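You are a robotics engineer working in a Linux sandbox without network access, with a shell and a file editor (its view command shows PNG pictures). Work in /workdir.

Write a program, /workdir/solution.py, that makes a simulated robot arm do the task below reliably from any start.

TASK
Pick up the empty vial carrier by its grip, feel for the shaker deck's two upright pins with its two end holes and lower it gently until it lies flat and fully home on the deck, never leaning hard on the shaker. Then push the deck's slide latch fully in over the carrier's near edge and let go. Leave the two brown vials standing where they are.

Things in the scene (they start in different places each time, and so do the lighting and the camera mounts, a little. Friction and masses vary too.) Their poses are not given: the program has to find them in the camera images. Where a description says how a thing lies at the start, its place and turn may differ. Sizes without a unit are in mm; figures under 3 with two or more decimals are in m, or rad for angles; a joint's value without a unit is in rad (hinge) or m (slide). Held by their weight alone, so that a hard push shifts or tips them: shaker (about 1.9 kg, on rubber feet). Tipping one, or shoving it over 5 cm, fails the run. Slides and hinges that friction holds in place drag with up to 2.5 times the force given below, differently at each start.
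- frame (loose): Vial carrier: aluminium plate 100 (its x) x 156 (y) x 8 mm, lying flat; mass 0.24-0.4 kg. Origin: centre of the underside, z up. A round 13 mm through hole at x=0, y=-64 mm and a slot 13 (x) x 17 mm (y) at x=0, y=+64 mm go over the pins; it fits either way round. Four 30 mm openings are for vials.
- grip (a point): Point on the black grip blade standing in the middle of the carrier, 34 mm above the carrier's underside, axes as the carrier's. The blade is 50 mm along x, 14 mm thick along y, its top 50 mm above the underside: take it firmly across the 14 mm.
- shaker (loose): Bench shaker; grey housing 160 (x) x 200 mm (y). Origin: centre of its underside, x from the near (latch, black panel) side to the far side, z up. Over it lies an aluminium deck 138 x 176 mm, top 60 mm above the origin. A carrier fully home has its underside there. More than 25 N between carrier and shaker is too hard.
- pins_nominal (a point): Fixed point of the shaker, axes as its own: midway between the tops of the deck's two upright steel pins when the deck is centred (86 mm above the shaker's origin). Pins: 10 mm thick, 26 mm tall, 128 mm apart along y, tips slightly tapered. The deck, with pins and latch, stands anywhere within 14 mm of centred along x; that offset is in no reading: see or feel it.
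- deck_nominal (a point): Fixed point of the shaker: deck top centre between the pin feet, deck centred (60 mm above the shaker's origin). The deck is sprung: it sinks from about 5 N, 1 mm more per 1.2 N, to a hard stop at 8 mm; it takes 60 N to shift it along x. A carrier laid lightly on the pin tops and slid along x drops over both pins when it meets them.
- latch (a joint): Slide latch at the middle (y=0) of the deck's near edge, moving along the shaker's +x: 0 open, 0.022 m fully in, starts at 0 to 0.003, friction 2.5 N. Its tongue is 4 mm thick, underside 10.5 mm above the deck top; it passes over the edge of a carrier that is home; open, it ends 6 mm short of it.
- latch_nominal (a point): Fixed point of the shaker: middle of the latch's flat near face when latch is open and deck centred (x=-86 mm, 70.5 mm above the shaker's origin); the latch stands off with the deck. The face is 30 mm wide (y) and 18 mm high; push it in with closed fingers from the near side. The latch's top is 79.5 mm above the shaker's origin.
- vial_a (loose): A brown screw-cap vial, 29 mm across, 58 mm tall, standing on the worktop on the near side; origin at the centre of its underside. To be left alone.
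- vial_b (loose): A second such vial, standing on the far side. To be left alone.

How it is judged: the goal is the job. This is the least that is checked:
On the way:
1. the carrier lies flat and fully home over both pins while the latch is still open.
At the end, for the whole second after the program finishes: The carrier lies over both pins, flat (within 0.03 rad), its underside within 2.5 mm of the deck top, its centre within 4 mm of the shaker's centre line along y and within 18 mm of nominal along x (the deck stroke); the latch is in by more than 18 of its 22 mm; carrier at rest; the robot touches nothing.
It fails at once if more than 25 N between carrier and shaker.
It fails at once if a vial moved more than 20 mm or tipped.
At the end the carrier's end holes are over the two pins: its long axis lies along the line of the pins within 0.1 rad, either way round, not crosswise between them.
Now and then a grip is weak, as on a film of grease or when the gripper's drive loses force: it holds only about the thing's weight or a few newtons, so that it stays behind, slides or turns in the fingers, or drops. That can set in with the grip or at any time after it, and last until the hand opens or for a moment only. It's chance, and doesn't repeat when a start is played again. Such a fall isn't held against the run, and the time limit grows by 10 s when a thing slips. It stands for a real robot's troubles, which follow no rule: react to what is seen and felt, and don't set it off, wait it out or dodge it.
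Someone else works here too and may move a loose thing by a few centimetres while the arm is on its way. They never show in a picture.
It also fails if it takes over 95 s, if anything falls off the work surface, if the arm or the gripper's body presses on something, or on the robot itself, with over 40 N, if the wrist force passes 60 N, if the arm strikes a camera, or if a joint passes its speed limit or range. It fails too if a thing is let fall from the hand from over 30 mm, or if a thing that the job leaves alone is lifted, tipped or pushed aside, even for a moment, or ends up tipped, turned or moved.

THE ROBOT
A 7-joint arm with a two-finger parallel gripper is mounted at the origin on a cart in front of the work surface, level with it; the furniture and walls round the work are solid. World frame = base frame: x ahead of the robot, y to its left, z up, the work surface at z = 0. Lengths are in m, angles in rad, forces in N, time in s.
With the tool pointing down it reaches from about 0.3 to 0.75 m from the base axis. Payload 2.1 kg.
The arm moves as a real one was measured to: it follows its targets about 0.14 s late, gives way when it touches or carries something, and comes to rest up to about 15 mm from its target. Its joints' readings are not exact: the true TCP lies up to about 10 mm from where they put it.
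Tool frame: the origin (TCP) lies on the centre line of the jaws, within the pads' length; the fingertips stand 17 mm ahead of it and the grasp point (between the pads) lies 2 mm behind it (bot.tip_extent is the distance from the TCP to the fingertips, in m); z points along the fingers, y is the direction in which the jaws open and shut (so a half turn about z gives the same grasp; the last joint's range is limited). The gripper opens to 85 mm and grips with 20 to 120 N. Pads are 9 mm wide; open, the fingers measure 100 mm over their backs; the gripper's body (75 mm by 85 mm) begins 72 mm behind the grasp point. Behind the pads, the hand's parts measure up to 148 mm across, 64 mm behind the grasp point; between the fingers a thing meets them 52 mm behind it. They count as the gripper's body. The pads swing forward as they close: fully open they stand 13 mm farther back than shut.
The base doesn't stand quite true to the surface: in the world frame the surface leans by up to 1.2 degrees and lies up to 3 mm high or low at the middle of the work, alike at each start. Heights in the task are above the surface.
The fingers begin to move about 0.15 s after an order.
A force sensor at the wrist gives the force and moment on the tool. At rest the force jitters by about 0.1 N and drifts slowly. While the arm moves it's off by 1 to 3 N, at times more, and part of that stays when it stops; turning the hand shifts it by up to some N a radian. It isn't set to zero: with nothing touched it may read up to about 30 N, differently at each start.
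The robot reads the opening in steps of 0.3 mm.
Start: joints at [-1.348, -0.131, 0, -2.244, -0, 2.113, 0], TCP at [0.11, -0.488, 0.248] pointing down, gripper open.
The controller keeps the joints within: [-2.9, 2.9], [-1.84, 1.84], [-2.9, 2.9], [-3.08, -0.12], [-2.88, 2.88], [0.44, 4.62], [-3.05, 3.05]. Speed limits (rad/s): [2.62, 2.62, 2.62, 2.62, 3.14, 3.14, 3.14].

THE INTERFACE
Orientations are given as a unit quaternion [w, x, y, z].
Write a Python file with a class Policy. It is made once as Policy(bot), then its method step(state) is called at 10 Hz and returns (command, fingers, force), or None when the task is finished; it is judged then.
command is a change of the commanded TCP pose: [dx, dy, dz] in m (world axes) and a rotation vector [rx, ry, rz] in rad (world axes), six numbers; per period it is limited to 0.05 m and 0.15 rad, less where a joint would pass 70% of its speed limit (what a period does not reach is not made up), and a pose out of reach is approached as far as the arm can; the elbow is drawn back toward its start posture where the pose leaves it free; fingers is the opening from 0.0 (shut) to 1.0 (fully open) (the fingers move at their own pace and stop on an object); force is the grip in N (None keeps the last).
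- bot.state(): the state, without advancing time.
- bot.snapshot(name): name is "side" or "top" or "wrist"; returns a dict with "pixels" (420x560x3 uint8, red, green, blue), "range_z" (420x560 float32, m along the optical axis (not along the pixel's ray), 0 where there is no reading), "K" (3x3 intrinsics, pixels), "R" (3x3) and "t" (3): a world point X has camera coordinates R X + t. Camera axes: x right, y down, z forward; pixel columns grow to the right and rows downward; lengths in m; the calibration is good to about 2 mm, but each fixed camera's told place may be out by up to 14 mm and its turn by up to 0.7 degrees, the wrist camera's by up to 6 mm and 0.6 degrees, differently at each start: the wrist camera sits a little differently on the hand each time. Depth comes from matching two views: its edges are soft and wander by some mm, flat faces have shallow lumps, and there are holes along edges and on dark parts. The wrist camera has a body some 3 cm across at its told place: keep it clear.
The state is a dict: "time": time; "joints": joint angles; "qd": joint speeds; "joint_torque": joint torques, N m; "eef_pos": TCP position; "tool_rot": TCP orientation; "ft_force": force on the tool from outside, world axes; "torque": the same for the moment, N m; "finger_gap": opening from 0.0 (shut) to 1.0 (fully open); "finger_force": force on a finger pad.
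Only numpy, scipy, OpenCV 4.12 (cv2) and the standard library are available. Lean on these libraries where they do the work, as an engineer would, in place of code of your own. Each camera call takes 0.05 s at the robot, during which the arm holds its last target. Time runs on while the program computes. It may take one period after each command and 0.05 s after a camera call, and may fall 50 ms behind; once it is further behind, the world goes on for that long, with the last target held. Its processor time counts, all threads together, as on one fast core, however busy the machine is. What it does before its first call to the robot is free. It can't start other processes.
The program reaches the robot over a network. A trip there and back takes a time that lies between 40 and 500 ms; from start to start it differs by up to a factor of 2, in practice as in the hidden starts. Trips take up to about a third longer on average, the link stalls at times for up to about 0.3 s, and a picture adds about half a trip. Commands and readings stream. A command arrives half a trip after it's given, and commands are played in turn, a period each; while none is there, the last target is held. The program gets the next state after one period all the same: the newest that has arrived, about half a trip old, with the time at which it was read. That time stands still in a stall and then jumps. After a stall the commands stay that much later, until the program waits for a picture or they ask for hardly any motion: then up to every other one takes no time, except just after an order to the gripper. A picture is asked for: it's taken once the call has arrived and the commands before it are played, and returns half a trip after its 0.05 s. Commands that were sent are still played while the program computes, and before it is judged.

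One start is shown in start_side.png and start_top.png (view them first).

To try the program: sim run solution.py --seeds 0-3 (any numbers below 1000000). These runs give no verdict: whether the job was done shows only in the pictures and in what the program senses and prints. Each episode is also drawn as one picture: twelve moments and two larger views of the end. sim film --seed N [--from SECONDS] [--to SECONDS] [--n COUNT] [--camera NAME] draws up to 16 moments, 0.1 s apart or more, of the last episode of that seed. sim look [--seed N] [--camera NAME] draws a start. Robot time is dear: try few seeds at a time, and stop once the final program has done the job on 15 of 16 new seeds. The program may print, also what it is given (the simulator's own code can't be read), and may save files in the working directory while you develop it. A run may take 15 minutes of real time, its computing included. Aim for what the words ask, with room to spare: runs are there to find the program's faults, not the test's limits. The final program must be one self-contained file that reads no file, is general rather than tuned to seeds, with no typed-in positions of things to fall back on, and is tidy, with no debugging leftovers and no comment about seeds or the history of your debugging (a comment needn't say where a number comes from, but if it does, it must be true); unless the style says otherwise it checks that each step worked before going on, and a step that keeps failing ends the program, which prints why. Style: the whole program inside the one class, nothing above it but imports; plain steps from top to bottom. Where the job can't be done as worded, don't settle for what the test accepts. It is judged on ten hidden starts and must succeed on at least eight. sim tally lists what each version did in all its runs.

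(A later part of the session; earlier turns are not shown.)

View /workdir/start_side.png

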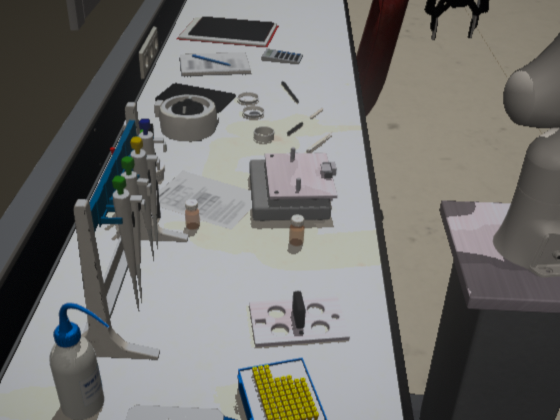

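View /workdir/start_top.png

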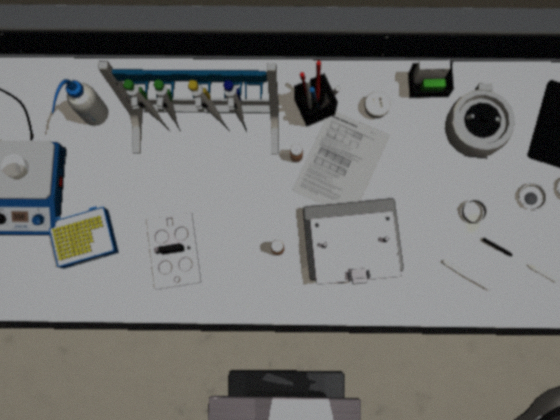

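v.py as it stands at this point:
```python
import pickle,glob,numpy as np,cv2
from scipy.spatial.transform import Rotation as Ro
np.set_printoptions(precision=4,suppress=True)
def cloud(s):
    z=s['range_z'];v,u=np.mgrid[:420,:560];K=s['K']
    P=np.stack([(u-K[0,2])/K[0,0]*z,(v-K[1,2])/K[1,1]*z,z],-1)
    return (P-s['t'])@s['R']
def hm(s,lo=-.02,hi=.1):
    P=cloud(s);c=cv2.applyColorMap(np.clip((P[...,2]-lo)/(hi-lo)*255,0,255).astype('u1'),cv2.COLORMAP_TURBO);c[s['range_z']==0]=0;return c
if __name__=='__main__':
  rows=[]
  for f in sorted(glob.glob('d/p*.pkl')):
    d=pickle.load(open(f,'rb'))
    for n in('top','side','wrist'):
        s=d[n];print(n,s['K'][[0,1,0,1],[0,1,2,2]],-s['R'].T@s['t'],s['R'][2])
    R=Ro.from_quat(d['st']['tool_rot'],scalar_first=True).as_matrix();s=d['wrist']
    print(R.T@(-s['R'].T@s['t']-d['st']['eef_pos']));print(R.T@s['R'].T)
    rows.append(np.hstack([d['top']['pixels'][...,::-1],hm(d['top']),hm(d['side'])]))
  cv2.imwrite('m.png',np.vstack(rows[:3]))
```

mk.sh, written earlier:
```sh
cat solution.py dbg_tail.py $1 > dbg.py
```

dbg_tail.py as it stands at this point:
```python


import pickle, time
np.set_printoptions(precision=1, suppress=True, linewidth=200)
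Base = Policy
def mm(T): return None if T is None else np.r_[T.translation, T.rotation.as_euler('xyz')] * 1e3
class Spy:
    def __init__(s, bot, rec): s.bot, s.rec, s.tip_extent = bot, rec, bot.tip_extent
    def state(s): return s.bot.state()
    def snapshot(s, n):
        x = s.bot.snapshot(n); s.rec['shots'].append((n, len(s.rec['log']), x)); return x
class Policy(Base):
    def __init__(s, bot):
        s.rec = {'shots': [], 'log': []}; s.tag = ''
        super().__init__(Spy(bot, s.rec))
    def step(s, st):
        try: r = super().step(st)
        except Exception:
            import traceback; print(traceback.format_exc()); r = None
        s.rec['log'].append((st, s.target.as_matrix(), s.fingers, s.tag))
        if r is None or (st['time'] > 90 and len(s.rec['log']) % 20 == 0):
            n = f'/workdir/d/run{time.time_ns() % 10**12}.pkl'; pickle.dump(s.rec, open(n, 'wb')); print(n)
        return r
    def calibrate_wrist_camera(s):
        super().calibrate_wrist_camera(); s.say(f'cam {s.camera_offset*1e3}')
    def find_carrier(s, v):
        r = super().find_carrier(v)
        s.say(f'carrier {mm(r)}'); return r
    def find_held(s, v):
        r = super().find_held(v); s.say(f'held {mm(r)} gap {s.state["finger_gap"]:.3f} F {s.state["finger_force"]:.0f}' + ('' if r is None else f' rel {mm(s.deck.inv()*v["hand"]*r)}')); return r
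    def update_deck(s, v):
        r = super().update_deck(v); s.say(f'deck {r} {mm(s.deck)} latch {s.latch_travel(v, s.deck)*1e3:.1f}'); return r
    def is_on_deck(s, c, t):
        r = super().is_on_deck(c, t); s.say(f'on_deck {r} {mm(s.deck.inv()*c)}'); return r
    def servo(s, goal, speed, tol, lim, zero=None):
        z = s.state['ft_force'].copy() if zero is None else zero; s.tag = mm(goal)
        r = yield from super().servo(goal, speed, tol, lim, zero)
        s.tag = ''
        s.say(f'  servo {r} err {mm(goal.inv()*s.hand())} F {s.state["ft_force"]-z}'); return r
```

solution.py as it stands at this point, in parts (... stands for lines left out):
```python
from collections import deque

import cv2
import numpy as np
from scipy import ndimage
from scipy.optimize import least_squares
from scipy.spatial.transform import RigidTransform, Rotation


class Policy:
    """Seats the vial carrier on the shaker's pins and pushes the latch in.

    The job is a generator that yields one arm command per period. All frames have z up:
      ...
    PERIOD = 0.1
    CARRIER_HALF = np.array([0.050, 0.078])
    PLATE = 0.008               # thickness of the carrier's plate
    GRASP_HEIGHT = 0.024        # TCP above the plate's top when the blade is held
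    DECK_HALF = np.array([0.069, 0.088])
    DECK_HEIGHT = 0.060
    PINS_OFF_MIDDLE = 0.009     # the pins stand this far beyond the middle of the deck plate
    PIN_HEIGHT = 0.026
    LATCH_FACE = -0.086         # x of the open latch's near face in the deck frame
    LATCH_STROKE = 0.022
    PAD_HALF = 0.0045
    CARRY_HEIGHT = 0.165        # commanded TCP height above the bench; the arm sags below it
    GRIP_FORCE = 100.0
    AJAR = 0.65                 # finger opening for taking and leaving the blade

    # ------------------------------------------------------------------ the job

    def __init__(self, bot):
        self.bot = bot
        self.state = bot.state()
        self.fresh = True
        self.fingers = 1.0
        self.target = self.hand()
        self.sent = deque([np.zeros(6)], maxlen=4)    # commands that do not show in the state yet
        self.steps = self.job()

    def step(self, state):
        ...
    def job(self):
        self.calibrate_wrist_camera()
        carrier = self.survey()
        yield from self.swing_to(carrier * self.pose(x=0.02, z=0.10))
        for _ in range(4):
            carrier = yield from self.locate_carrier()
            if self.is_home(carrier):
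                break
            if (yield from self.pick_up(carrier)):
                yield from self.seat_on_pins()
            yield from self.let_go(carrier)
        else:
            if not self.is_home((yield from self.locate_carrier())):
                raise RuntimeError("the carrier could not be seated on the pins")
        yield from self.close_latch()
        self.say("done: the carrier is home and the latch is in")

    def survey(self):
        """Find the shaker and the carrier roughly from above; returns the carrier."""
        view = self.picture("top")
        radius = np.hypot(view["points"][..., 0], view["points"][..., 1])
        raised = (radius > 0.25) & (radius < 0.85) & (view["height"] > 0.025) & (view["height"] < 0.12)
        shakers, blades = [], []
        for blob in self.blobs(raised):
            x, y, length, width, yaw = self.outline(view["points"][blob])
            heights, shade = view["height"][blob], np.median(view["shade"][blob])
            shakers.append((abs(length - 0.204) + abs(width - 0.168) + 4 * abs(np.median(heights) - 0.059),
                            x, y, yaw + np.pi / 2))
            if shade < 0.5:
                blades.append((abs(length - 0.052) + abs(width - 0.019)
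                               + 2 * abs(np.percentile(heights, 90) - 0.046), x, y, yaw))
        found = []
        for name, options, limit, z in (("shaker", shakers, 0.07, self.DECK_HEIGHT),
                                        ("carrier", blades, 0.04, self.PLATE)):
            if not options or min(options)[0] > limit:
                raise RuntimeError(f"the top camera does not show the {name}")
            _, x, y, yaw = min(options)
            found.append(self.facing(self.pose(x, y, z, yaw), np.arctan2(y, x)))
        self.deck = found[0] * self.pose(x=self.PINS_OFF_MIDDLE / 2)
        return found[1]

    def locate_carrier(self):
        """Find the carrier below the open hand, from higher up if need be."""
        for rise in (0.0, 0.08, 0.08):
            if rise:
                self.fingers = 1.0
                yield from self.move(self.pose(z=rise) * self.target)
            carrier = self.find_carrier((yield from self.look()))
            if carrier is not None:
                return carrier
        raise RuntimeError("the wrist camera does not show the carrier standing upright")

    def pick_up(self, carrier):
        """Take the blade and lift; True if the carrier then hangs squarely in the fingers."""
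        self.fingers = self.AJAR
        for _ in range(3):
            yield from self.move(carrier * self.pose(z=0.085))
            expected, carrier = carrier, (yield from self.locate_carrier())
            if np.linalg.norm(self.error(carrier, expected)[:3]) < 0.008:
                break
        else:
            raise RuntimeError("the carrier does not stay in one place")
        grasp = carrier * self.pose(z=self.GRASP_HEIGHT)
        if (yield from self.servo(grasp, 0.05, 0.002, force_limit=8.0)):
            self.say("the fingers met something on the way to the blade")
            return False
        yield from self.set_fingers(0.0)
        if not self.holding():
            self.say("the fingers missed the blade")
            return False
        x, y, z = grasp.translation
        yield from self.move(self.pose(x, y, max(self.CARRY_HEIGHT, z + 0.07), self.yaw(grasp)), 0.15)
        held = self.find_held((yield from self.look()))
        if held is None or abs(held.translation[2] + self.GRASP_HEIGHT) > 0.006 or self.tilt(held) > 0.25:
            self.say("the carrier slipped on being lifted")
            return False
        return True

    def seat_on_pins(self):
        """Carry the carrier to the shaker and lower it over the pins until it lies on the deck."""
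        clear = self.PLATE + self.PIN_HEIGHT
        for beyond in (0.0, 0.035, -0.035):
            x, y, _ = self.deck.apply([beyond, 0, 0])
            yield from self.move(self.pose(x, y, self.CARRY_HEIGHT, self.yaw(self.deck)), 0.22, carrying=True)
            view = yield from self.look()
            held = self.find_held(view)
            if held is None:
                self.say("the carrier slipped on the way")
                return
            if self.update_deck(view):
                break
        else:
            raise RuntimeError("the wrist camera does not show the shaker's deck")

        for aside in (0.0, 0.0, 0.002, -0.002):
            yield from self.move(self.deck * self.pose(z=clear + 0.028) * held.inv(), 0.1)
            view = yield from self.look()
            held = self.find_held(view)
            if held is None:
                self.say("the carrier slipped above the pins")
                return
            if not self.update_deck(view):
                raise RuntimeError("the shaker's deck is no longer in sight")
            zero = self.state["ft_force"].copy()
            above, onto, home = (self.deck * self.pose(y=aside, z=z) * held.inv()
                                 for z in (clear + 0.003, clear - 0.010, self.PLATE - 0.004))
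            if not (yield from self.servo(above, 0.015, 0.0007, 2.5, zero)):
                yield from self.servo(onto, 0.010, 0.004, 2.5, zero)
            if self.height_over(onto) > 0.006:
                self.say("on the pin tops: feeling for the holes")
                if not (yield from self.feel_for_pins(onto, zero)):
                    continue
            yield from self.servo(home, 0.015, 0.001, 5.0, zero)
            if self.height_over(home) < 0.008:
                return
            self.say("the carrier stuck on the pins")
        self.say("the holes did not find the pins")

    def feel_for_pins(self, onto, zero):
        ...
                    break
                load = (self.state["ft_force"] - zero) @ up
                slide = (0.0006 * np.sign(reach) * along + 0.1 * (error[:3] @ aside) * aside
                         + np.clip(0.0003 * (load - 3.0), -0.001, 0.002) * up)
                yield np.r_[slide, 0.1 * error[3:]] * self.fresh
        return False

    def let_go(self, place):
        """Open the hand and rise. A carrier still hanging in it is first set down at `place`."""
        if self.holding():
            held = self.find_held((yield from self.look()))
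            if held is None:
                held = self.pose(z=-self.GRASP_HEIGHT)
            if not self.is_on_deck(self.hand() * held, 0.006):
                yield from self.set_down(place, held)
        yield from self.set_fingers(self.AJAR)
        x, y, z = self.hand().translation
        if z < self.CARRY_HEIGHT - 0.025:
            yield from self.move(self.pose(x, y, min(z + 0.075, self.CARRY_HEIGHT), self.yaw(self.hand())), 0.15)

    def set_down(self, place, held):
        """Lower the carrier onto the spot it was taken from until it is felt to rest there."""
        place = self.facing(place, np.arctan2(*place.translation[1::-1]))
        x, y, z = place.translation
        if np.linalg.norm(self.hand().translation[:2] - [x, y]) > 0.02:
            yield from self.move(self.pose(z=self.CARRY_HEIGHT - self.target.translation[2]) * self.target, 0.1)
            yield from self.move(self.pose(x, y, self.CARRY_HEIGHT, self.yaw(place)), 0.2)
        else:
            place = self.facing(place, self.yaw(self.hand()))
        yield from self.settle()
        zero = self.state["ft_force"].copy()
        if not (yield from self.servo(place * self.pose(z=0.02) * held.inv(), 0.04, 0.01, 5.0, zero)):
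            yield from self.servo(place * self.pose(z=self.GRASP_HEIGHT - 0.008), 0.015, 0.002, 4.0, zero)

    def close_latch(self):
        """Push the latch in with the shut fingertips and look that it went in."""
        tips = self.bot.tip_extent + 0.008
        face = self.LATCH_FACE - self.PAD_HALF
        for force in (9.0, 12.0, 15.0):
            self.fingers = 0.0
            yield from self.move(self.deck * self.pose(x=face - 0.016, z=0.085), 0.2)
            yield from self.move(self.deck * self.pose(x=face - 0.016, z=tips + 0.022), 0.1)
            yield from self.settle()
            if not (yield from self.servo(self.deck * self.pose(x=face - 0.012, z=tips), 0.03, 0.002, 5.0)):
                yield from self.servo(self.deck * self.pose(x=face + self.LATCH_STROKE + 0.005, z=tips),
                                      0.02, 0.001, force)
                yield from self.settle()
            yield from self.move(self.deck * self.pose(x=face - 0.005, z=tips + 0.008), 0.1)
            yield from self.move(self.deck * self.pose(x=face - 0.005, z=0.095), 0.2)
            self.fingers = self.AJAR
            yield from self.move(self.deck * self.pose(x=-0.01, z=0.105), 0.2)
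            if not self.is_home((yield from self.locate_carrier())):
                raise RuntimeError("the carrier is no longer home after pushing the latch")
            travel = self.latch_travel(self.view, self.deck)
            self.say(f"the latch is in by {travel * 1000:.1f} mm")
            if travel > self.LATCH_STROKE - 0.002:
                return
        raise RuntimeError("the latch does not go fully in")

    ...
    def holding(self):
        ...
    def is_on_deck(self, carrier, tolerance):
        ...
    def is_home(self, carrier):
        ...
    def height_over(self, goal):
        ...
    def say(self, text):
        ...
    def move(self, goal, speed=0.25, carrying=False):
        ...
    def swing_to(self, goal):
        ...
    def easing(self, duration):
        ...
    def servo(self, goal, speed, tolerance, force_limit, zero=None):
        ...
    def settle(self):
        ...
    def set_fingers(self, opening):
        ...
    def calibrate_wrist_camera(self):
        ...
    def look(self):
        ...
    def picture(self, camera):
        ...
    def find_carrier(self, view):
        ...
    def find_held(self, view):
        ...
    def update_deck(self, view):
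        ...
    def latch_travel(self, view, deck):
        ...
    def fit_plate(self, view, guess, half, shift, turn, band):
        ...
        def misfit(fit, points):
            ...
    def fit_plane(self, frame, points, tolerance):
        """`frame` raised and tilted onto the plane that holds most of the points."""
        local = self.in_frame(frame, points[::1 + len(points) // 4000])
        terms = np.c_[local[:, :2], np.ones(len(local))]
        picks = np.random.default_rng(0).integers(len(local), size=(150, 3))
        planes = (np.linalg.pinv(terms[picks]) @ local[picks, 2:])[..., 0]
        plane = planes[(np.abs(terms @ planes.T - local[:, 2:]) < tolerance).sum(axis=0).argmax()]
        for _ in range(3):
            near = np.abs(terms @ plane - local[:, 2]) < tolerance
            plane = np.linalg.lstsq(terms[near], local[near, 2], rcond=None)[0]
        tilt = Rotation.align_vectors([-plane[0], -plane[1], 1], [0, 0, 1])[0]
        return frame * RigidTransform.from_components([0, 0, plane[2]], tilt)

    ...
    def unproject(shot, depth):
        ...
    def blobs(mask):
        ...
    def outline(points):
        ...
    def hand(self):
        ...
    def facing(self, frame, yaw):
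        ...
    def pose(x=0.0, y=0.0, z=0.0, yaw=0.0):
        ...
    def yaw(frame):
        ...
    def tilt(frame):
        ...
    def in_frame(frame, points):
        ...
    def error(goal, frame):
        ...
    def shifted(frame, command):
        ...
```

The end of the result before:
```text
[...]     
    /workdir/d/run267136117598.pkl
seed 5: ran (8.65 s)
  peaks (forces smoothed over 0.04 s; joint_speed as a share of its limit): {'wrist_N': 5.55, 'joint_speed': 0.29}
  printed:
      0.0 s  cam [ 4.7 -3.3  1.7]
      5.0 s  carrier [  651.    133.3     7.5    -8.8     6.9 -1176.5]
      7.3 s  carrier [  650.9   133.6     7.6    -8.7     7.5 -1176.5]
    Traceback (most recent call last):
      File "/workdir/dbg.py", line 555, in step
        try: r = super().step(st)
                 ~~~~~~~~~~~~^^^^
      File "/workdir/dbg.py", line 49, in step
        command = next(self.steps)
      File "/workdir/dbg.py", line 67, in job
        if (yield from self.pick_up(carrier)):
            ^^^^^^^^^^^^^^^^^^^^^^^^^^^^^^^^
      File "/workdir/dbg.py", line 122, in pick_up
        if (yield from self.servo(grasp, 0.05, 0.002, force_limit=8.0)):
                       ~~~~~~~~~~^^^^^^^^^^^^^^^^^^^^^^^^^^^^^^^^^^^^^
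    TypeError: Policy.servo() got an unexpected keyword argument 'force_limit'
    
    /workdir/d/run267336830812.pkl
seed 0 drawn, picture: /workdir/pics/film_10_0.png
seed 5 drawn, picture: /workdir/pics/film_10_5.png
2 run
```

```bash
cd /workdir; sed -i 's/tol, lim, zero/tol, force_limit, zero/g' dbg_tail.py; python3 - <<'E'
from v import *
d=pickle.load(open('d/run267336830812.pkl','rb'))
for st,T,f,t in d['log'][30:]: print(round(st['time'],1),st['eef_pos'],st['ft_force'].round(1))
S=[x[2] for x in d['shots'][-2:]]
cv2.imwrite('m.png',np.vstack([np.hstack([s['pixels'][...,::-1],hm(s,0,.2)]) for s in S]))
E
```

View /workdir/m.png

View /workdir/pics/film_10_5.png

```text
3.5 [0.6491 0.1222 0.1047] [-3.8 -9.2 -0.4]
3.6 [0.6492 0.1212 0.1035] [-1.5 -9.8 -1.5]
3.7 [0.6494 0.1194 0.1025] [-1.8 -9.4 -1.7]
3.8 [0.6495 0.1179 0.1016] [ -2.1 -10.5  -1.2]
3.9 [0.6499 0.1165 0.1009] [ -2.  -10.7  -1.4]
4.0 [0.6502 0.1156 0.1003] [ -1.9 -11.   -0.9]
4.1 [0.6504 0.1151 0.0998] [ -2.4 -11.2  -0.4]
4.2 [0.6505 0.1148 0.0992] [ -2.9 -11.6  -0.5]
4.3 [0.6506 0.1146 0.0988] [ -3.  -11.3  -0.6]
4.4 [0.6506 0.1145 0.0986] [ -2.9 -11.6  -0.5]
4.5 [0.6506 0.1145 0.0987] [ -2.7 -11.2  -0.6]
4.6 [0.6506 0.1145 0.0987] [ -2.5 -11.4  -0.5]
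4.7 [0.6505 0.1145 0.0988] [ -2.6 -11.3  -0.7]
5.0 [0.6505 0.1144 0.0989] [ -2.5 -11.5  -0.6]
5.1 [0.6505 0.1145 0.0989] [ -2.3 -11.1  -0.6]
5.2 [0.6504 0.1146 0.0987] [ -2.  -11.6  -0.2]
5.3 [0.6516 0.1166 0.0989] [  2.  -10.   -1.9]
5.4 [0.6517 0.1195 0.0987] [ 1.9 -9.8 -2.5]
5.5 [0.6508 0.1239 0.0977] [  1.4 -10.   -1.5]
5.6 [0.6497 0.128  0.0953] [ 1.9 -9.8 -2.3]
5.7 [0.6491 0.1301 0.0932] [ 1.8 -9.7 -1.5]
5.8 [0.6489 0.1306 0.0917] [  1.5 -10.1  -1.5]
5.9 [0.649  0.1301 0.0913] [ 1.5 -9.8 -1.4]
6.0 [0.6491 0.1295 0.0912] [ 1.8 -9.9 -1.7]
6.1 [0.6493 0.1291 0.091 ] [ 1.8 -9.9 -2. ]
6.2 [0.6492 0.1291 0.0908] [ 1.7 -9.9 -1.9]
6.3 [0.6492 0.1293 0.0907] [ 1.7 -9.7 -2.1]
6.4 [0.6492 0.1295 0.0906] [ 1.7 -9.6 -1.9]
6.5 [0.6492 0.1296 0.0904] [ 1.9 -9.6 -1.9]
6.6 [0.6492 0.1296 0.0903] [ 1.8 -9.8 -2.1]
6.7 [0.6492 0.1296 0.0902] [  1.7 -10.   -1.7]
6.8 [0.6492 0.1296 0.0901] [ 1.8 -9.8 -1.7]
6.9 [0.6492 0.1296 0.09  ] [ 1.9 -9.9 -2. ]
7.0 [0.6492 0.1297 0.09  ] [ 1.8 -9.7 -1.9]
7.3 [0.6491 0.1297 0.0898] [  1.7 -10.   -1.8]
```

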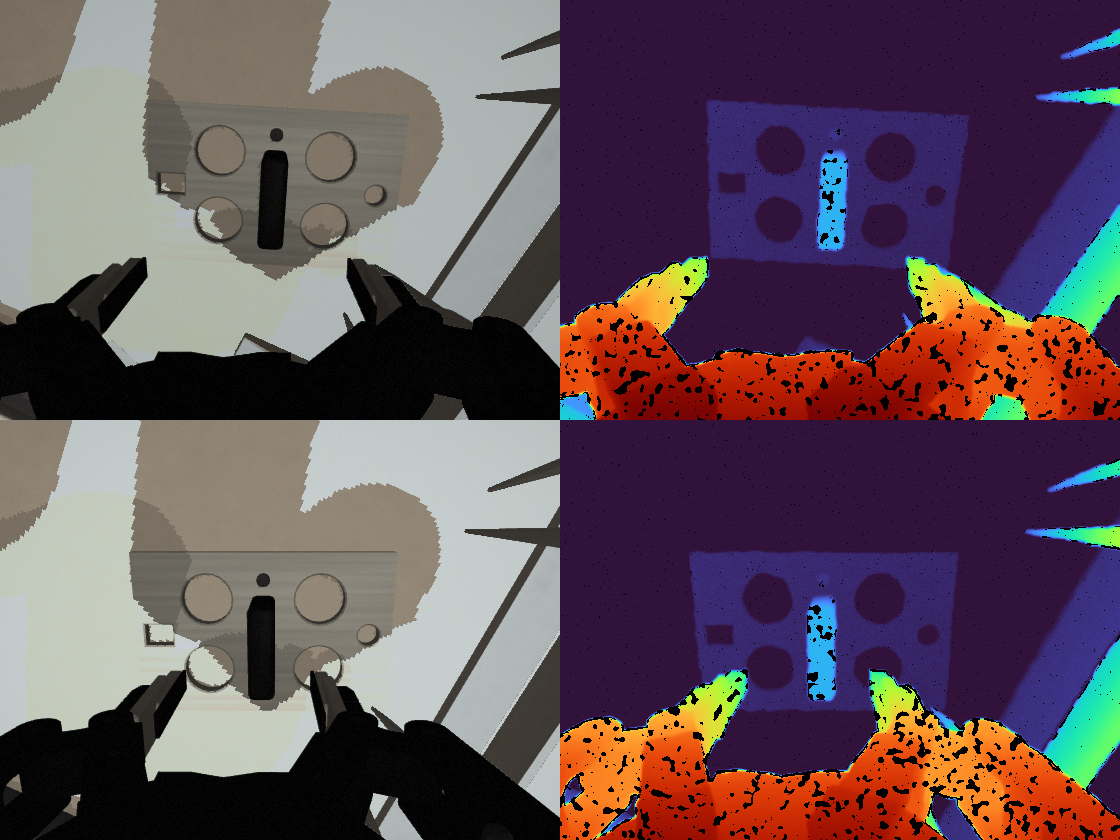

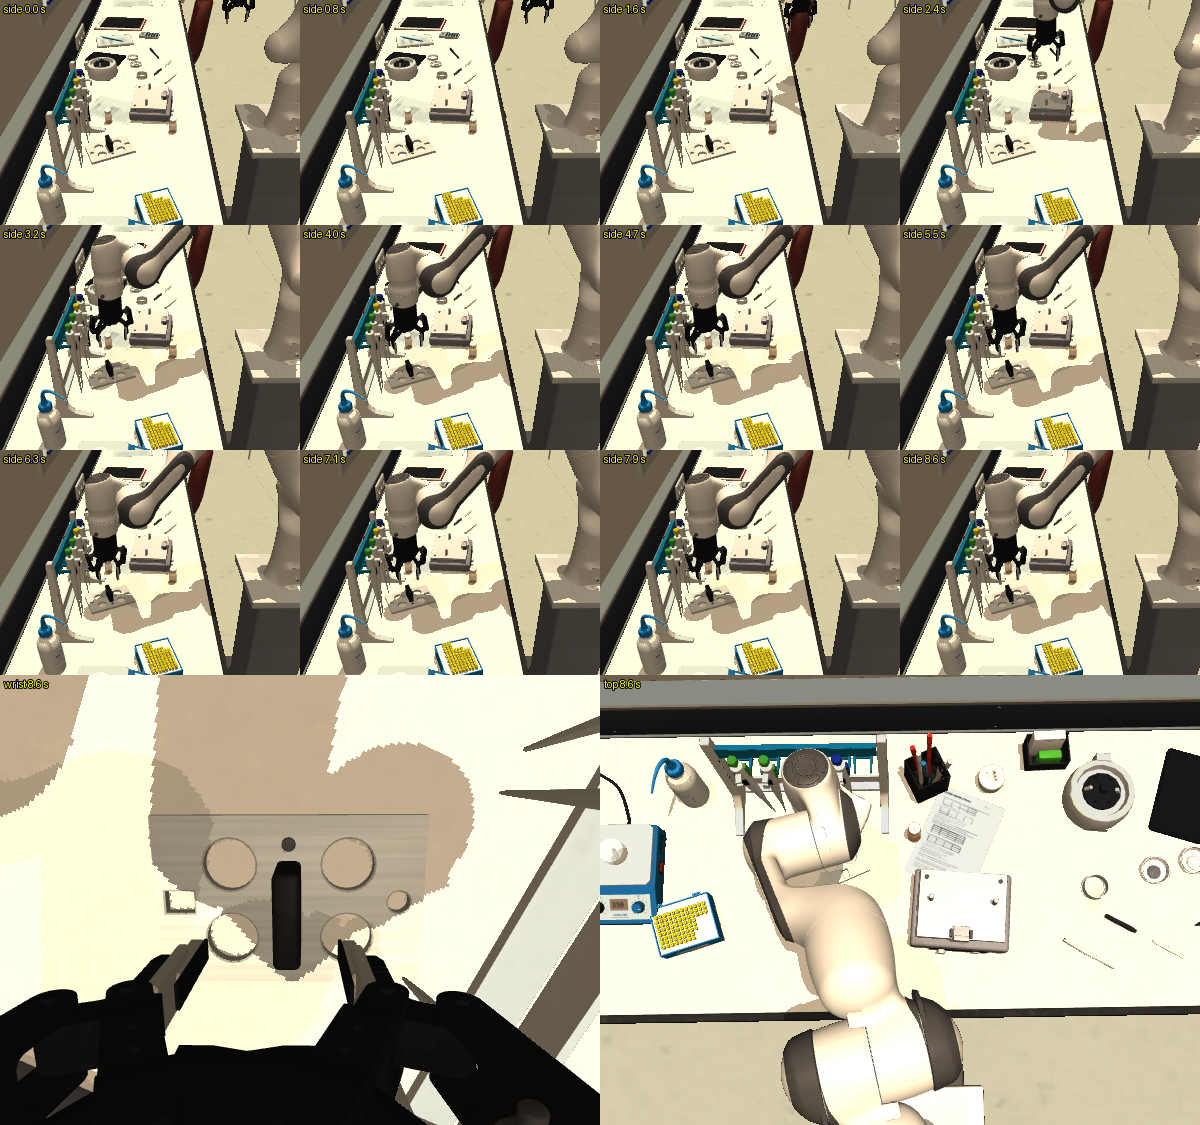

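```bash
cd /workdir; for s in $(seq 10 33); do sim look --seed $s --camera top; done | awk '{print $2}' > l.txt; python3 - <<'E'
from v import *
a=[cv2.imread(f.strip())[30:330,90:440] for f in open('l.txt')]
cv2.imwrite('m.png',np.vstack([np.hstack(a[i:i+6]) for i in range(0,24,6)]))
d=pickle.load(open('d/run267336830812.pkl','rb'))
q=pickle.load(open(sorted(glob.glob('d/q*'))[0],'rb'))
q1=pickle.load(open(sorted(glob.glob('d/q*'))[1],'rb'))
ims=[]
for S in([d['shots'][1][2]],[q['side']],[d['shots'][2][2],d['shots'][3][2],q['c0'],q['c1'],q1['s1'],q1['sh0']]):
  im=np.zeros((800,600,3),'u1')
  for s in S:
    P=cloud(s)[s['range_z']>0];P=P[(P[:,0]>.55)&(P[:,0]<.85)&(P[:,2]>.025)&(P[:,2]<.3)&(P[:,1]>-.15)&(P[:,1]<.4)]
    c=cv2.applyColorMap((P[:,2]/.3*255).astype('u1')[:,None],cv2.COLORMAP_TURBO)[:,0]
    im[(299-P[:,2]*1000).astype(int),((P[:,0]-.55)*2000).astype(int)]=c
    im[np.clip(799-(P[:,1]+.15)*900,0,799).astype(int),((P[:,0]-.55)*2000).astype(int)]=c
  for x in(.6,.65,.7,.75,.8): im[:,int(round((x-.55)*2000))]=90
  ims.append(im)
cv2.imwrite('m1.png',np.hstack(ims))
E
```

View /workdir/m.png

View /workdir/m1.png

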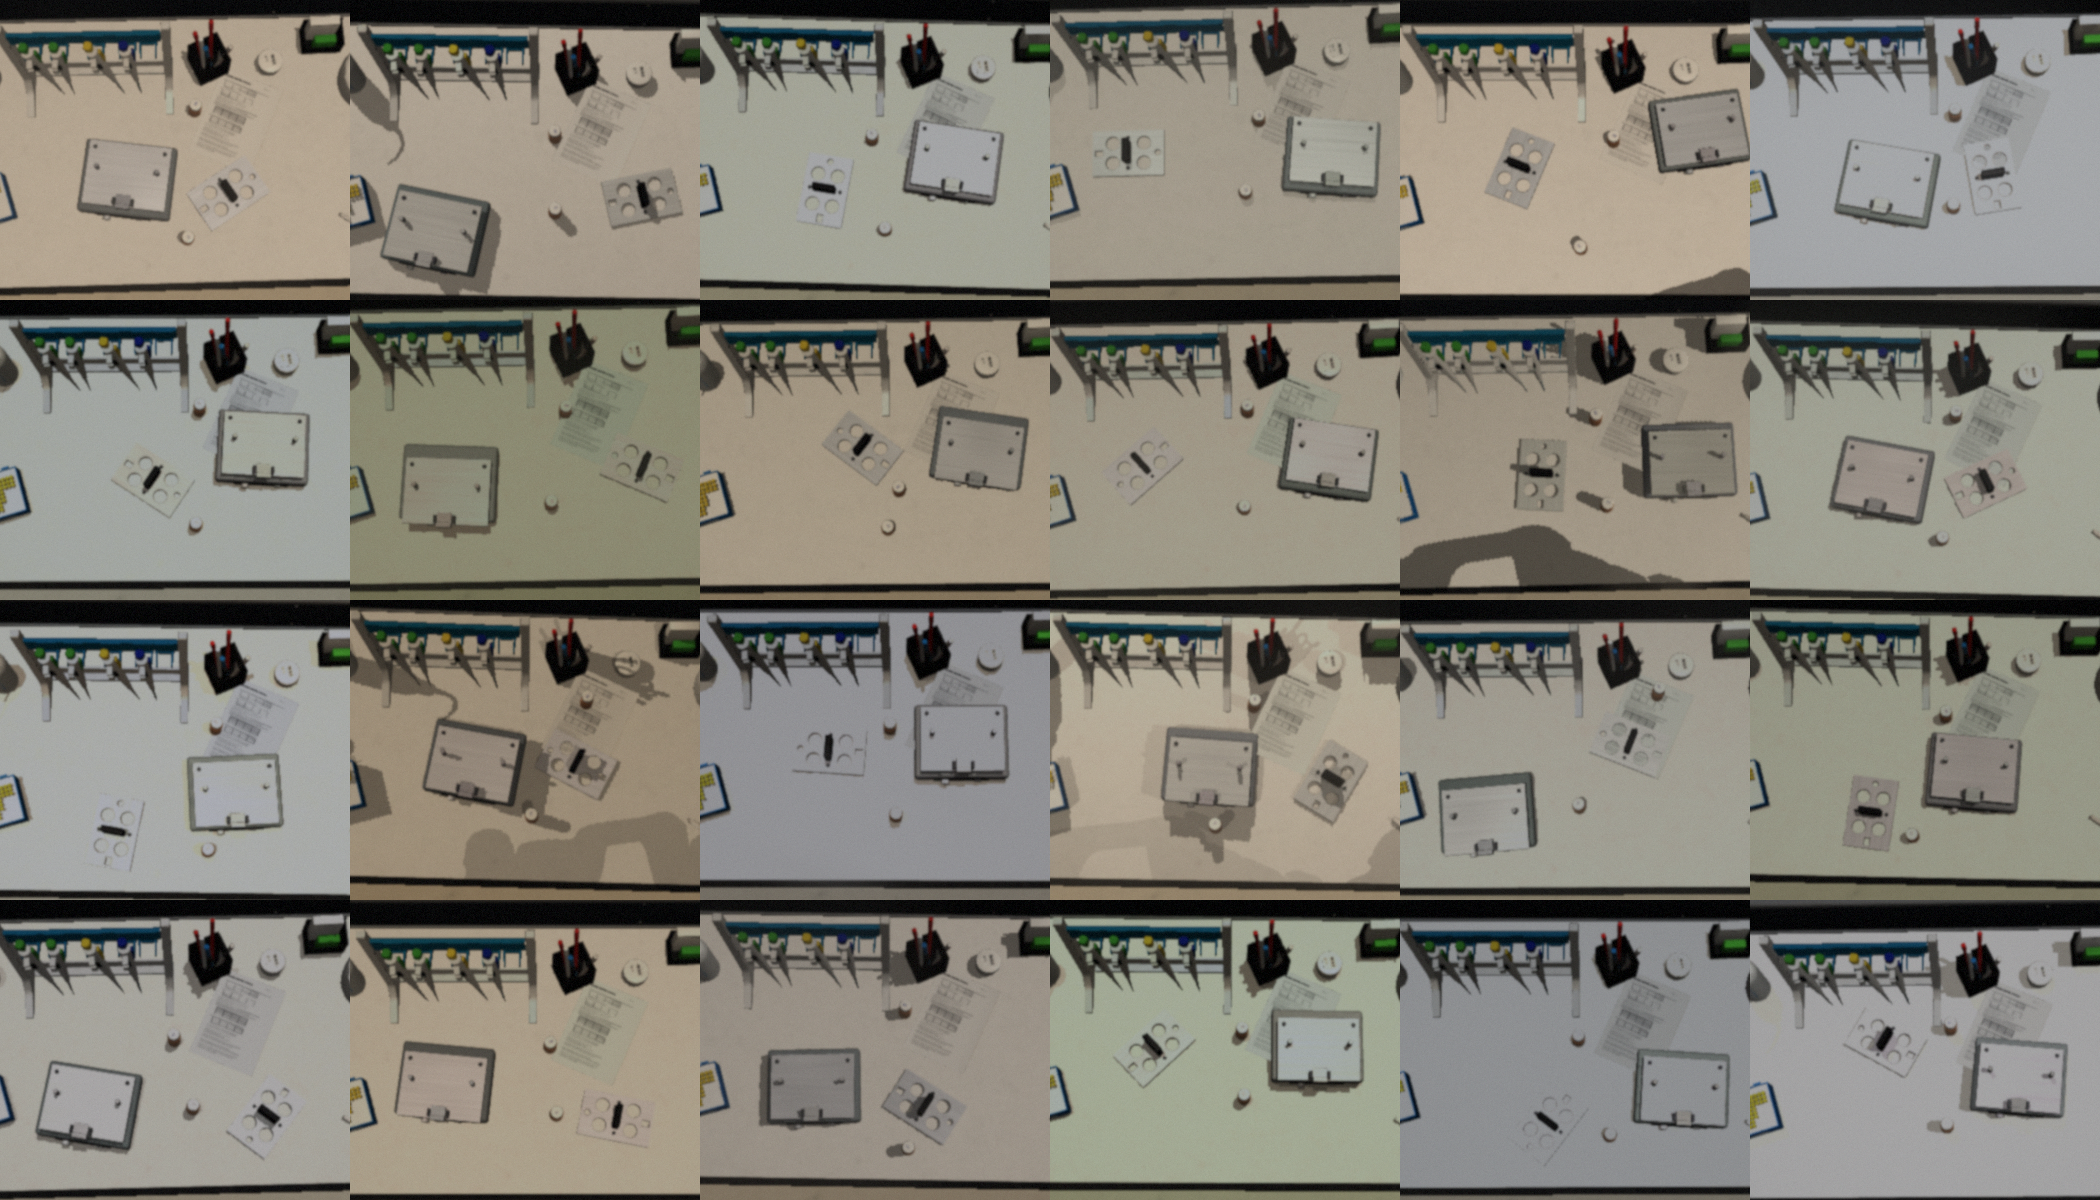

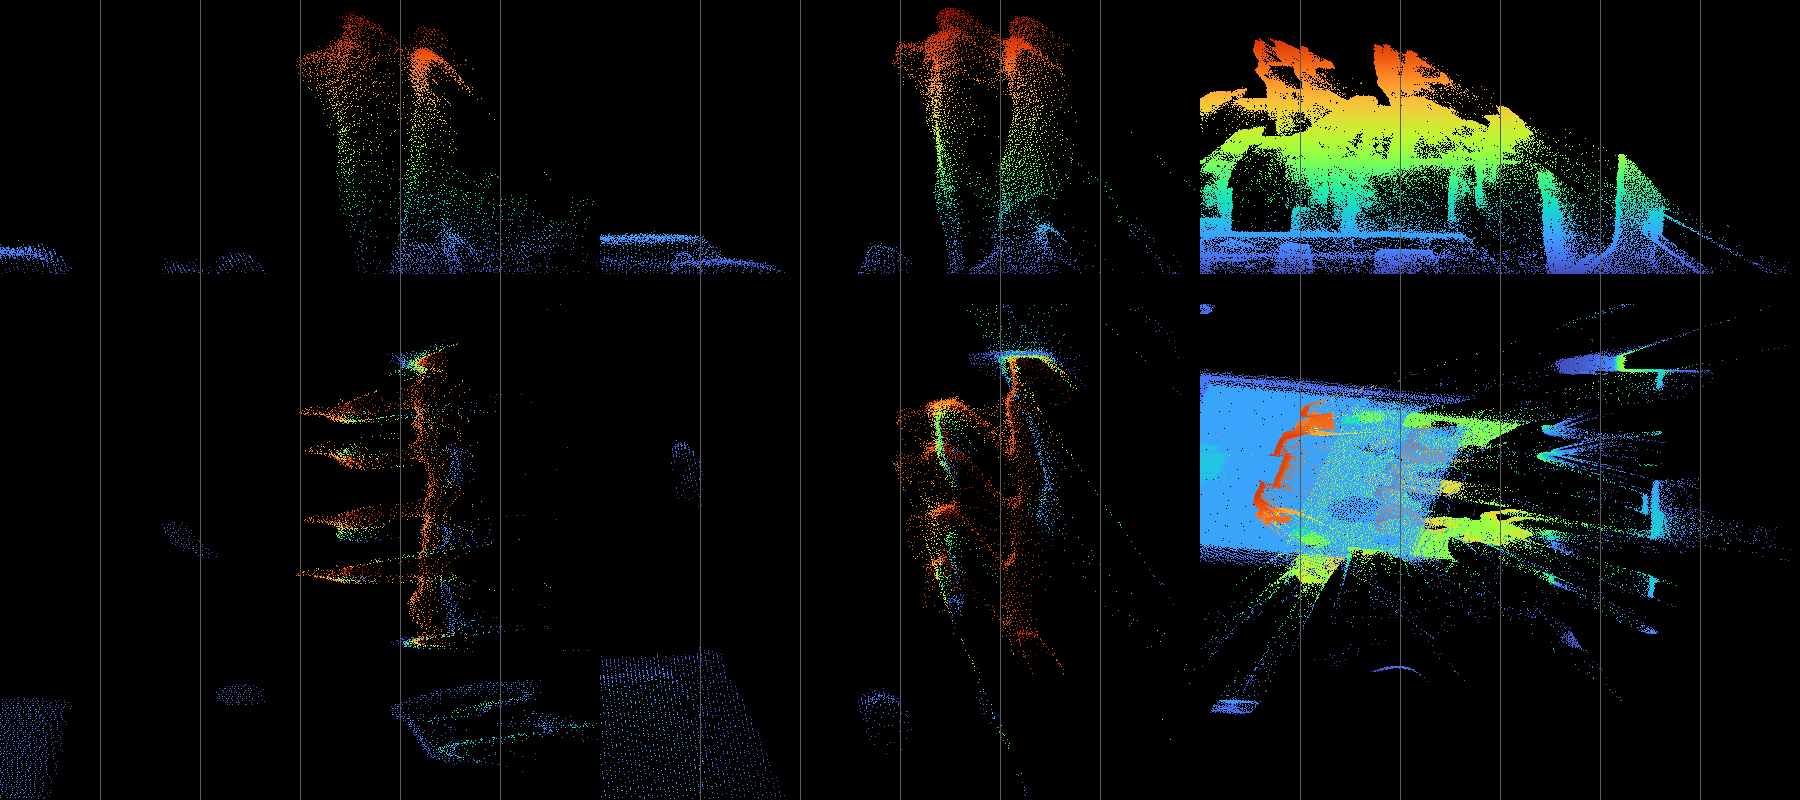

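```bash
cd /workdir; python3 - <<'E'
s=open('solution.py').read()
def rep(a,b):
    global s
    assert s.count(a)==1,a
    s=s.replace(a,b)
def between(a,b,new):
    global s
    i=s.index(a);j=s.index(b,i);s=s[:i]+new+s[j:]
rep("AJAR = 0.65 ","AJAR = 0.5  ")
rep("from scipy.spatial.transform","from scipy.spatial import KDTree\nfrom scipy.spatial.transform")
rep('''        yield from self.swing_to(carrier * self.pose(x=0.02, z=0.10))
''','''        self.fingers = self.AJAR
        aside = np.clip(carrier.rotation.inv().apply(self.way_out(carrier))[1], -0.04, 0.04)
        yield from self.swing_to(carrier * self.pose(x=0.015, y=aside, z=0.125))
''')
rep("yield from self.let_go(carrier)","yield from self.let_go()")
between("    def survey","    def locate_carrier",'''    def survey(self):
        """Find the deck, the carrier and all that is in the way roughly from above; returns the carrier."""
        view = self.picture("top")
        points, height = view["points"], view["height"]
        radius = np.hypot(points[..., 0], points[..., 1])
        raised = (radius > 0.25) & (radius < 0.9) & (height > 0.025) & (height < 0.2)
        decks, blades = [], []
        broad = cv2.morphologyEx((raised & (height > self.DECK_HEIGHT - 0.008)).astype(np.uint8), cv2.MORPH_OPEN,
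                                 cv2.getStructuringElement(cv2.MORPH_ELLIPSE, (21, 21)))
        for blob in self.blobs(broad):
            x, y, length, width, yaw = self.outline(points[blob])
            mismatch = np.abs([length - 0.176, width - 0.138, 4 * (np.median(height[blob]) - self.DECK_HEIGHT)])
            decks.append((mismatch.sum(), x, y, yaw + np.pi / 2))
        for blob in self.blobs(raised & (view["shade"] < 0.5)):
            x, y, length, width, yaw = self.outline(points[blob])
            around = (np.hypot(points[..., 0] - x, points[..., 1] - y) < 0.05) & (view["shade"] > 0.5)
            floor = np.median(height[around]) if around.any() else 1.0
            mismatch = np.abs([length - 0.050, width - 0.016, np.percentile(height[blob], 90) - 0.047,
                               2 * (floor - self.PLATE)])
            blades.append((mismatch.sum(), x, y, yaw))
        found = []
        for name, options, z in (("shaker", decks, self.DECK_HEIGHT), ("carrier", blades, self.PLATE)):
            if not options or min(options)[0] > 0.06:
                raise RuntimeError(f"the top camera does not show the {name}")
            _, x, y, yaw = min(options)
            found.append(self.facing(self.pose(x, y, z, yaw), np.arctan2(y, x)))
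        deck, carrier = found
        self.deck = deck * self.pose(x=self.PINS_OFF_MIDDLE)
        others = raised & (np.linalg.norm(points[..., :2] - carrier.translation[:2], axis=2) > 0.045)
        self.obstacles = np.c_[points[others][:, :2], height[others]]
        return carrier

    def way_out(self, carrier):
        """The level shift that gives the carrier room to rise and turn without nearing anything."""
        centre = carrier.translation
        near = self.obstacles[np.linalg.norm(self.obstacles[:, :2] - centre[:2], axis=1) < 0.22][::3]
        tall = near[near[:, 2] > 0.095, :2]
        if len(tall) < 5 or centre[2] > 0.03:
            return np.zeros(3)
        angles = np.linspace(0, 2 * np.pi, 24, endpoint=False)
        shifts = np.concatenate([length * np.c_[np.cos(angles), np.sin(angles), 0 * angles]
                                 for length in np.arange(0, 0.08, 0.015)])
        room = KDTree(tall).query(centre[:2] + shifts[:, :2])[0] - np.linalg.norm(self.CARRIER_HALF)

        def gaps(shifted):
            return (np.abs(self.in_frame(carrier, shifted)[..., :2]) - self.CARRIER_HALF).max(axis=-1)

        nearing = np.max([np.minimum(gaps(near), 0.035) - gaps(near - share * shifts[:, None])
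                          for share in (0.5, 1.0)], axis=(0, 2))
        costs = np.linalg.norm(shifts, axis=1) + 3 * np.maximum(0.03 - room, 0) + 5 * np.maximum(nearing, 0)
        return shifts[costs.argmin()]

''')
rep('''                self.fingers = 1.0
                yield from self.move(self.pose(z=rise)''','''                yield from self.move(self.pose(z=rise)''')
rep('''        self.fingers = self.AJAR
        for _ in range(3):
''','''        for _ in range(3):
''')
between("        x, y, z = grasp.translation\n","        held = self.find_held",'''        shift = self.way_out(carrier)
        if carrier.translation[2] < 0.03:
            self.free_spot = self.pose(*shift) * carrier
        x, y, z = grasp.translation + shift
        path = [self.pose(x, y, max(self.CARRY_HEIGHT - 0.005, z + 0.06), self.yaw(grasp))]
        if shift.any():
            path[:0] = [self.pose(z=0.025) * grasp, self.pose(z=0.025) * self.pose(*shift) * grasp]
        zero = self.state["ft_force"].copy()
        for point in path:
            if (yield from self.servo(point, 0.07, 0.008, 12.0, zero)):
                raise RuntimeError("the carrier catches on something as it is lifted")
''')
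rep('''    def let_go(self, place):
        """Open the hand and rise. A carrier still hanging in it is first set down at `place`."""''','''    def let_go(self):
        """Open the hand and rise. A carrier still hanging in it is first set down."""''')
rep("self.set_down(place, held)","self.set_down(held)")
rep('''    def set_down(self, place, held):
        """Lower the carrier onto the spot it was taken from until it is felt to rest there."""
        place = self.facing(place, np.arctan2(*place.translation[1::-1]))
        x, y, z = place.translation
''','''    def set_down(self, held):
        """Lower the carrier onto the spot it rose from until it is felt to rest there."""
        place = self.free_spot
        x, y, _ = place.translation
''')
rep('''        else:
            place = self.facing(place, self.yaw(self.hand()))
''','')
rep("tip_extent + 0.008","tip_extent + 0.010")
open('solution.py','w').write(s)
E
cat >> dbg_tail.py <<'E'
    def way_out(s, c):
        r = super().way_out(c); s.say(f'way_out {r*1e3} from {mm(c)} deck {mm(s.deck)}'); return r
E
sh mk.sh; sim run dbg.py --seeds 0,5
```

```text
seed 0: ran (41.35 s, 0.16 s of it while the program computed)
  peaks (forces smoothed over 0.04 s; joint_speed as a share of its limit): {'wrist_N': 9.87, 'joint_speed': 0.34}
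  printed:
      0.0 s  cam [-2.8 -3.7 -2.4]
      0.0 s  way_out [0. 0. 0.] from [ 606.6 -135.3    8.     0.     0.   979. ] deck [ 611.1  210.3   60.     0.     0.  -209.5]
      5.5 s  carrier [ 602.9 -141.5    9.1    2.     0.7  974.5]
      7.8 s  carrier [ 602.5 -142.1    9.1    1.3    1.2  972.5]
     10.2 s    servo False err [ 0.  -0.1  2.  -0.3  0.1 -0.1] F [-0.2  0.1  0.2]
     10.8 s  way_out [0. 0. 0.] from [ 602.5 -142.1    9.1    1.3    1.2  972.5] deck [ 611.1  210.3   60.     0.     0.  -209.5]
     13.4 s    servo False err [-0.2 -0.  -7.3  1.3  1.4 -0.3] F [-0.6  0.5 -5.9]
     13.9 s  held [ -0.7  -0.7 -25.3  -5.2  -0.2   2.3] gap 0.129 F 98 rel [  65.7 -347.5   71.5   -6.2   -0.  1184.2]
     17.1 s  held [ -0.7  -0.9 -25.3  -6.7   0.    2.6] gap 0.129 F 98 rel [-5.5 -3.  71.1  2.5  6.8 17. ]
     17.1 s  deck False [ 611.1  210.3   60.     0.     0.  -209.5] latch 3.3
     18.4 s  held [ -0.7  -0.9 -25.3  -6.6   0.2   1. ] gap 0.129 F 98 rel [30.  -2.7 70.  -5.3  3.3 -8.9]
     18.4 s  deck True [ 610.3  205.4   62.2   -5.     9.2 -197.5] latch 3.4
     19.9 s  held [ -0.7  -0.9 -25.3  -6.5   0.1   2.5] gap 0.129 F 98 rel [  5.2   0.5  49.7 -10.5  12.3  -3.1]
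     19.9 s  deck True [ 610.2  205.8   62.1   -5.3    9.1 -200.5] latch 3.6
     22.1 s    servo False err [ 0.3 -0.5  0.4 -2.1 -1.1  2.5] F [ 0.3 -0.1 -0.1]
     24.3 s    servo False err [-2.1 -1.2  2.   0.3 -0.   0.6] F [ 0.4 -0.3 -0.1]
     27.5 s    servo True err [-0.1  0.1  3.4  1.5 -1.1  0.3] F [-0.5 -0.3  5.2]
     28.0 s  held [ -0.4  -1.1 -25.2  -8.3   1.3   2.4] gap 0.129 F 99 rel [ 0.3  0.1  6.7 -0.2  0.1  0.2]
     28.0 s  on_deck True [ 0.4  0.1  6.8 -0.1 -0.1  0.2]
     30.1 s  carrier [ 610.7  205.7   70.    -5.4    9.5 -201.9]
     30.1 s  deck True [ 609.9  205.5   62.1   -4.8    9.2 -199.2] latch 4.1
     30.1 s  on_deck True [ 0.7  0.4  7.8 -0.5  0.3 -2.6]
     33.3 s    servo False err [-1.   0.1  0.6  2.1  3.3 -1.4] F [0.2 0.4 0.3]
     36.7 s    servo True err [-5.6  1.  -0.3 -7.3  2.6  3.6] F [-8.7  2.4  2.6]
     39.9 s  carrier [ 610.4  205.9   70.    -5.1   10.4 -201.7]
     39.9 s  deck False [ 609.9  205.5   62.1   -4.8    9.2 -199.2] latch 22.5
    Stopped: the carrier is no longer home after pushing the latch
    /workdir/d/run494073488016.pkl
seed 5: ran (41.31 s, 0.1 s of it while the program computed)
  peaks (forces smoothed over 0.04 s; joint_speed as a share of its limit): {'wrist_N': 10.82, 'joint_speed': 0.39}
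  printed:
      0.0 s  cam [ 4.7 -3.3  1.7]
      0.0 s  way_out [-52.  30.   0.] from [  647.9   138.      8.      0.      0.  -1108.9] deck [ 510.5 -129.1   60.     0.     0.   -54.6]
      5.1 s  carrier [  651.    133.2     7.3    -9.2     7.8 -1175.8]
      7.4 s  carrier [  650.9   133.7     7.6    -8.8     7.6 -1177.7]
      9.8 s    servo False err [-0.2 -0.2  2.   0.4  0.5  0. ] F [0.2 0.  0.5]
     10.5 s  way_out [-58.   15.5   0. ] from [  650.9   133.7     7.6    -8.8     7.6 -1177.7] deck [ 510.5 -129.1   60.     0.     0.   -54.6]
     11.6 s    servo False err [ 0.5  1.7 -6.6 -0.2 -0.1 -0.5] F [  1.6   0.2 -10. ]
     12.9 s    servo False err [ 2.8  3.4  4.1 -0.9  1.4 13.1] F [ 0.1  0.2 -4.5]
     14.7 s    servo False err [ 0.3 -2.  -6.4  1.2 -2.1 -0.1] F [ 0.   0.2 -3.9]
     15.2 s  held [ -0.2  -0.7 -24.8  -0.7  -0.5  -1.1] gap 0.129 F 99 rel [   65.9   281.4    71.9     0.1    -2.9 -1124.2]
     18.1 s  held [ -0.3  -0.6 -24.7   0.2  -0.4  -1.2] gap 0.129 F 99 rel [  3.   -2.3  69.3 -13.9  24.9  -9.5]
     18.1 s  deck True [ 517.3 -131.5   61.5    3.5    8.8 -101.1] latch 3.0
     20.1 s  held [ -0.3  -0.6 -24.7   0.2  -0.6  -1.6] gap 0.129 F 99 rel [-4.3 -0.3 57.1 -8.8 16.  20.6]
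     20.1 s  deck True [ 517.3 -131.7   61.4    2.9    9.5 -102.7] latch 2.9
     22.5 s    servo False err [-0.1  0.   0.7  0.4  0.2  0.2] F [-0.   0.2 -0.2]
     23.7 s    servo False err [-0.1  0.2  3.8  0.8  0.4 -0.2] F [-0.4 -0.  -0.6]
     26.7 s    servo True err [ 0.6  0.   3.3  0.4 -3.1 -0.6] F [-0.6  0.3  5.2]
     27.2 s  held [ -0.2  -0.7 -24.7  -0.9   1.7  -1.8] gap 0.129 F 100 rel [ 0.7 -0.   6.9 -0.5 -0.7 -0.9]
     27.2 s  on_deck True [ 0.7 -0.   6.9 -0.5 -0.7 -0.9]
     29.5 s  carrier [ 518.5 -131.1   69.2    3.2    9.7 -102.1]
     29.5 s  deck True [ 517.1 -131.5   61.4    3.     8.8 -102.9] latch 3.0
     29.5 s  on_deck True [1.3 0.5 7.9 0.2 0.9 0.8]
     33.0 s    servo False err [-0.5  0.3  1.6  0.1 -0.5 -0.3] F [-0.1  0.2 -0.3]
     36.6 s    servo True err [-5.8 -0.8 -0.8  0.6 11.   1.6] F [-9.   0.9  4.5]
     39.9 s  carrier [ 518.2 -131.2   69.3    2.9    9.5 -101.3]
     39.9 s  deck True [ 517.1 -131.4   61.4    3.1    8.7 -101.4] latch 22.5
     39.9 s  on_deck True [ 1.   0.4  7.9 -0.2  0.8  0.2]
     39.9 s  the latch is in by 22.5 mm
     39.9 s  done: the carrier is home and the latch is in
    /workdir/d/run494198474496.pkl
seed 0 drawn, picture: /workdir/pics/film_12_0.png
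seed 5 drawn, picture: /workdir/pics/film_12_5.png
2 run
```

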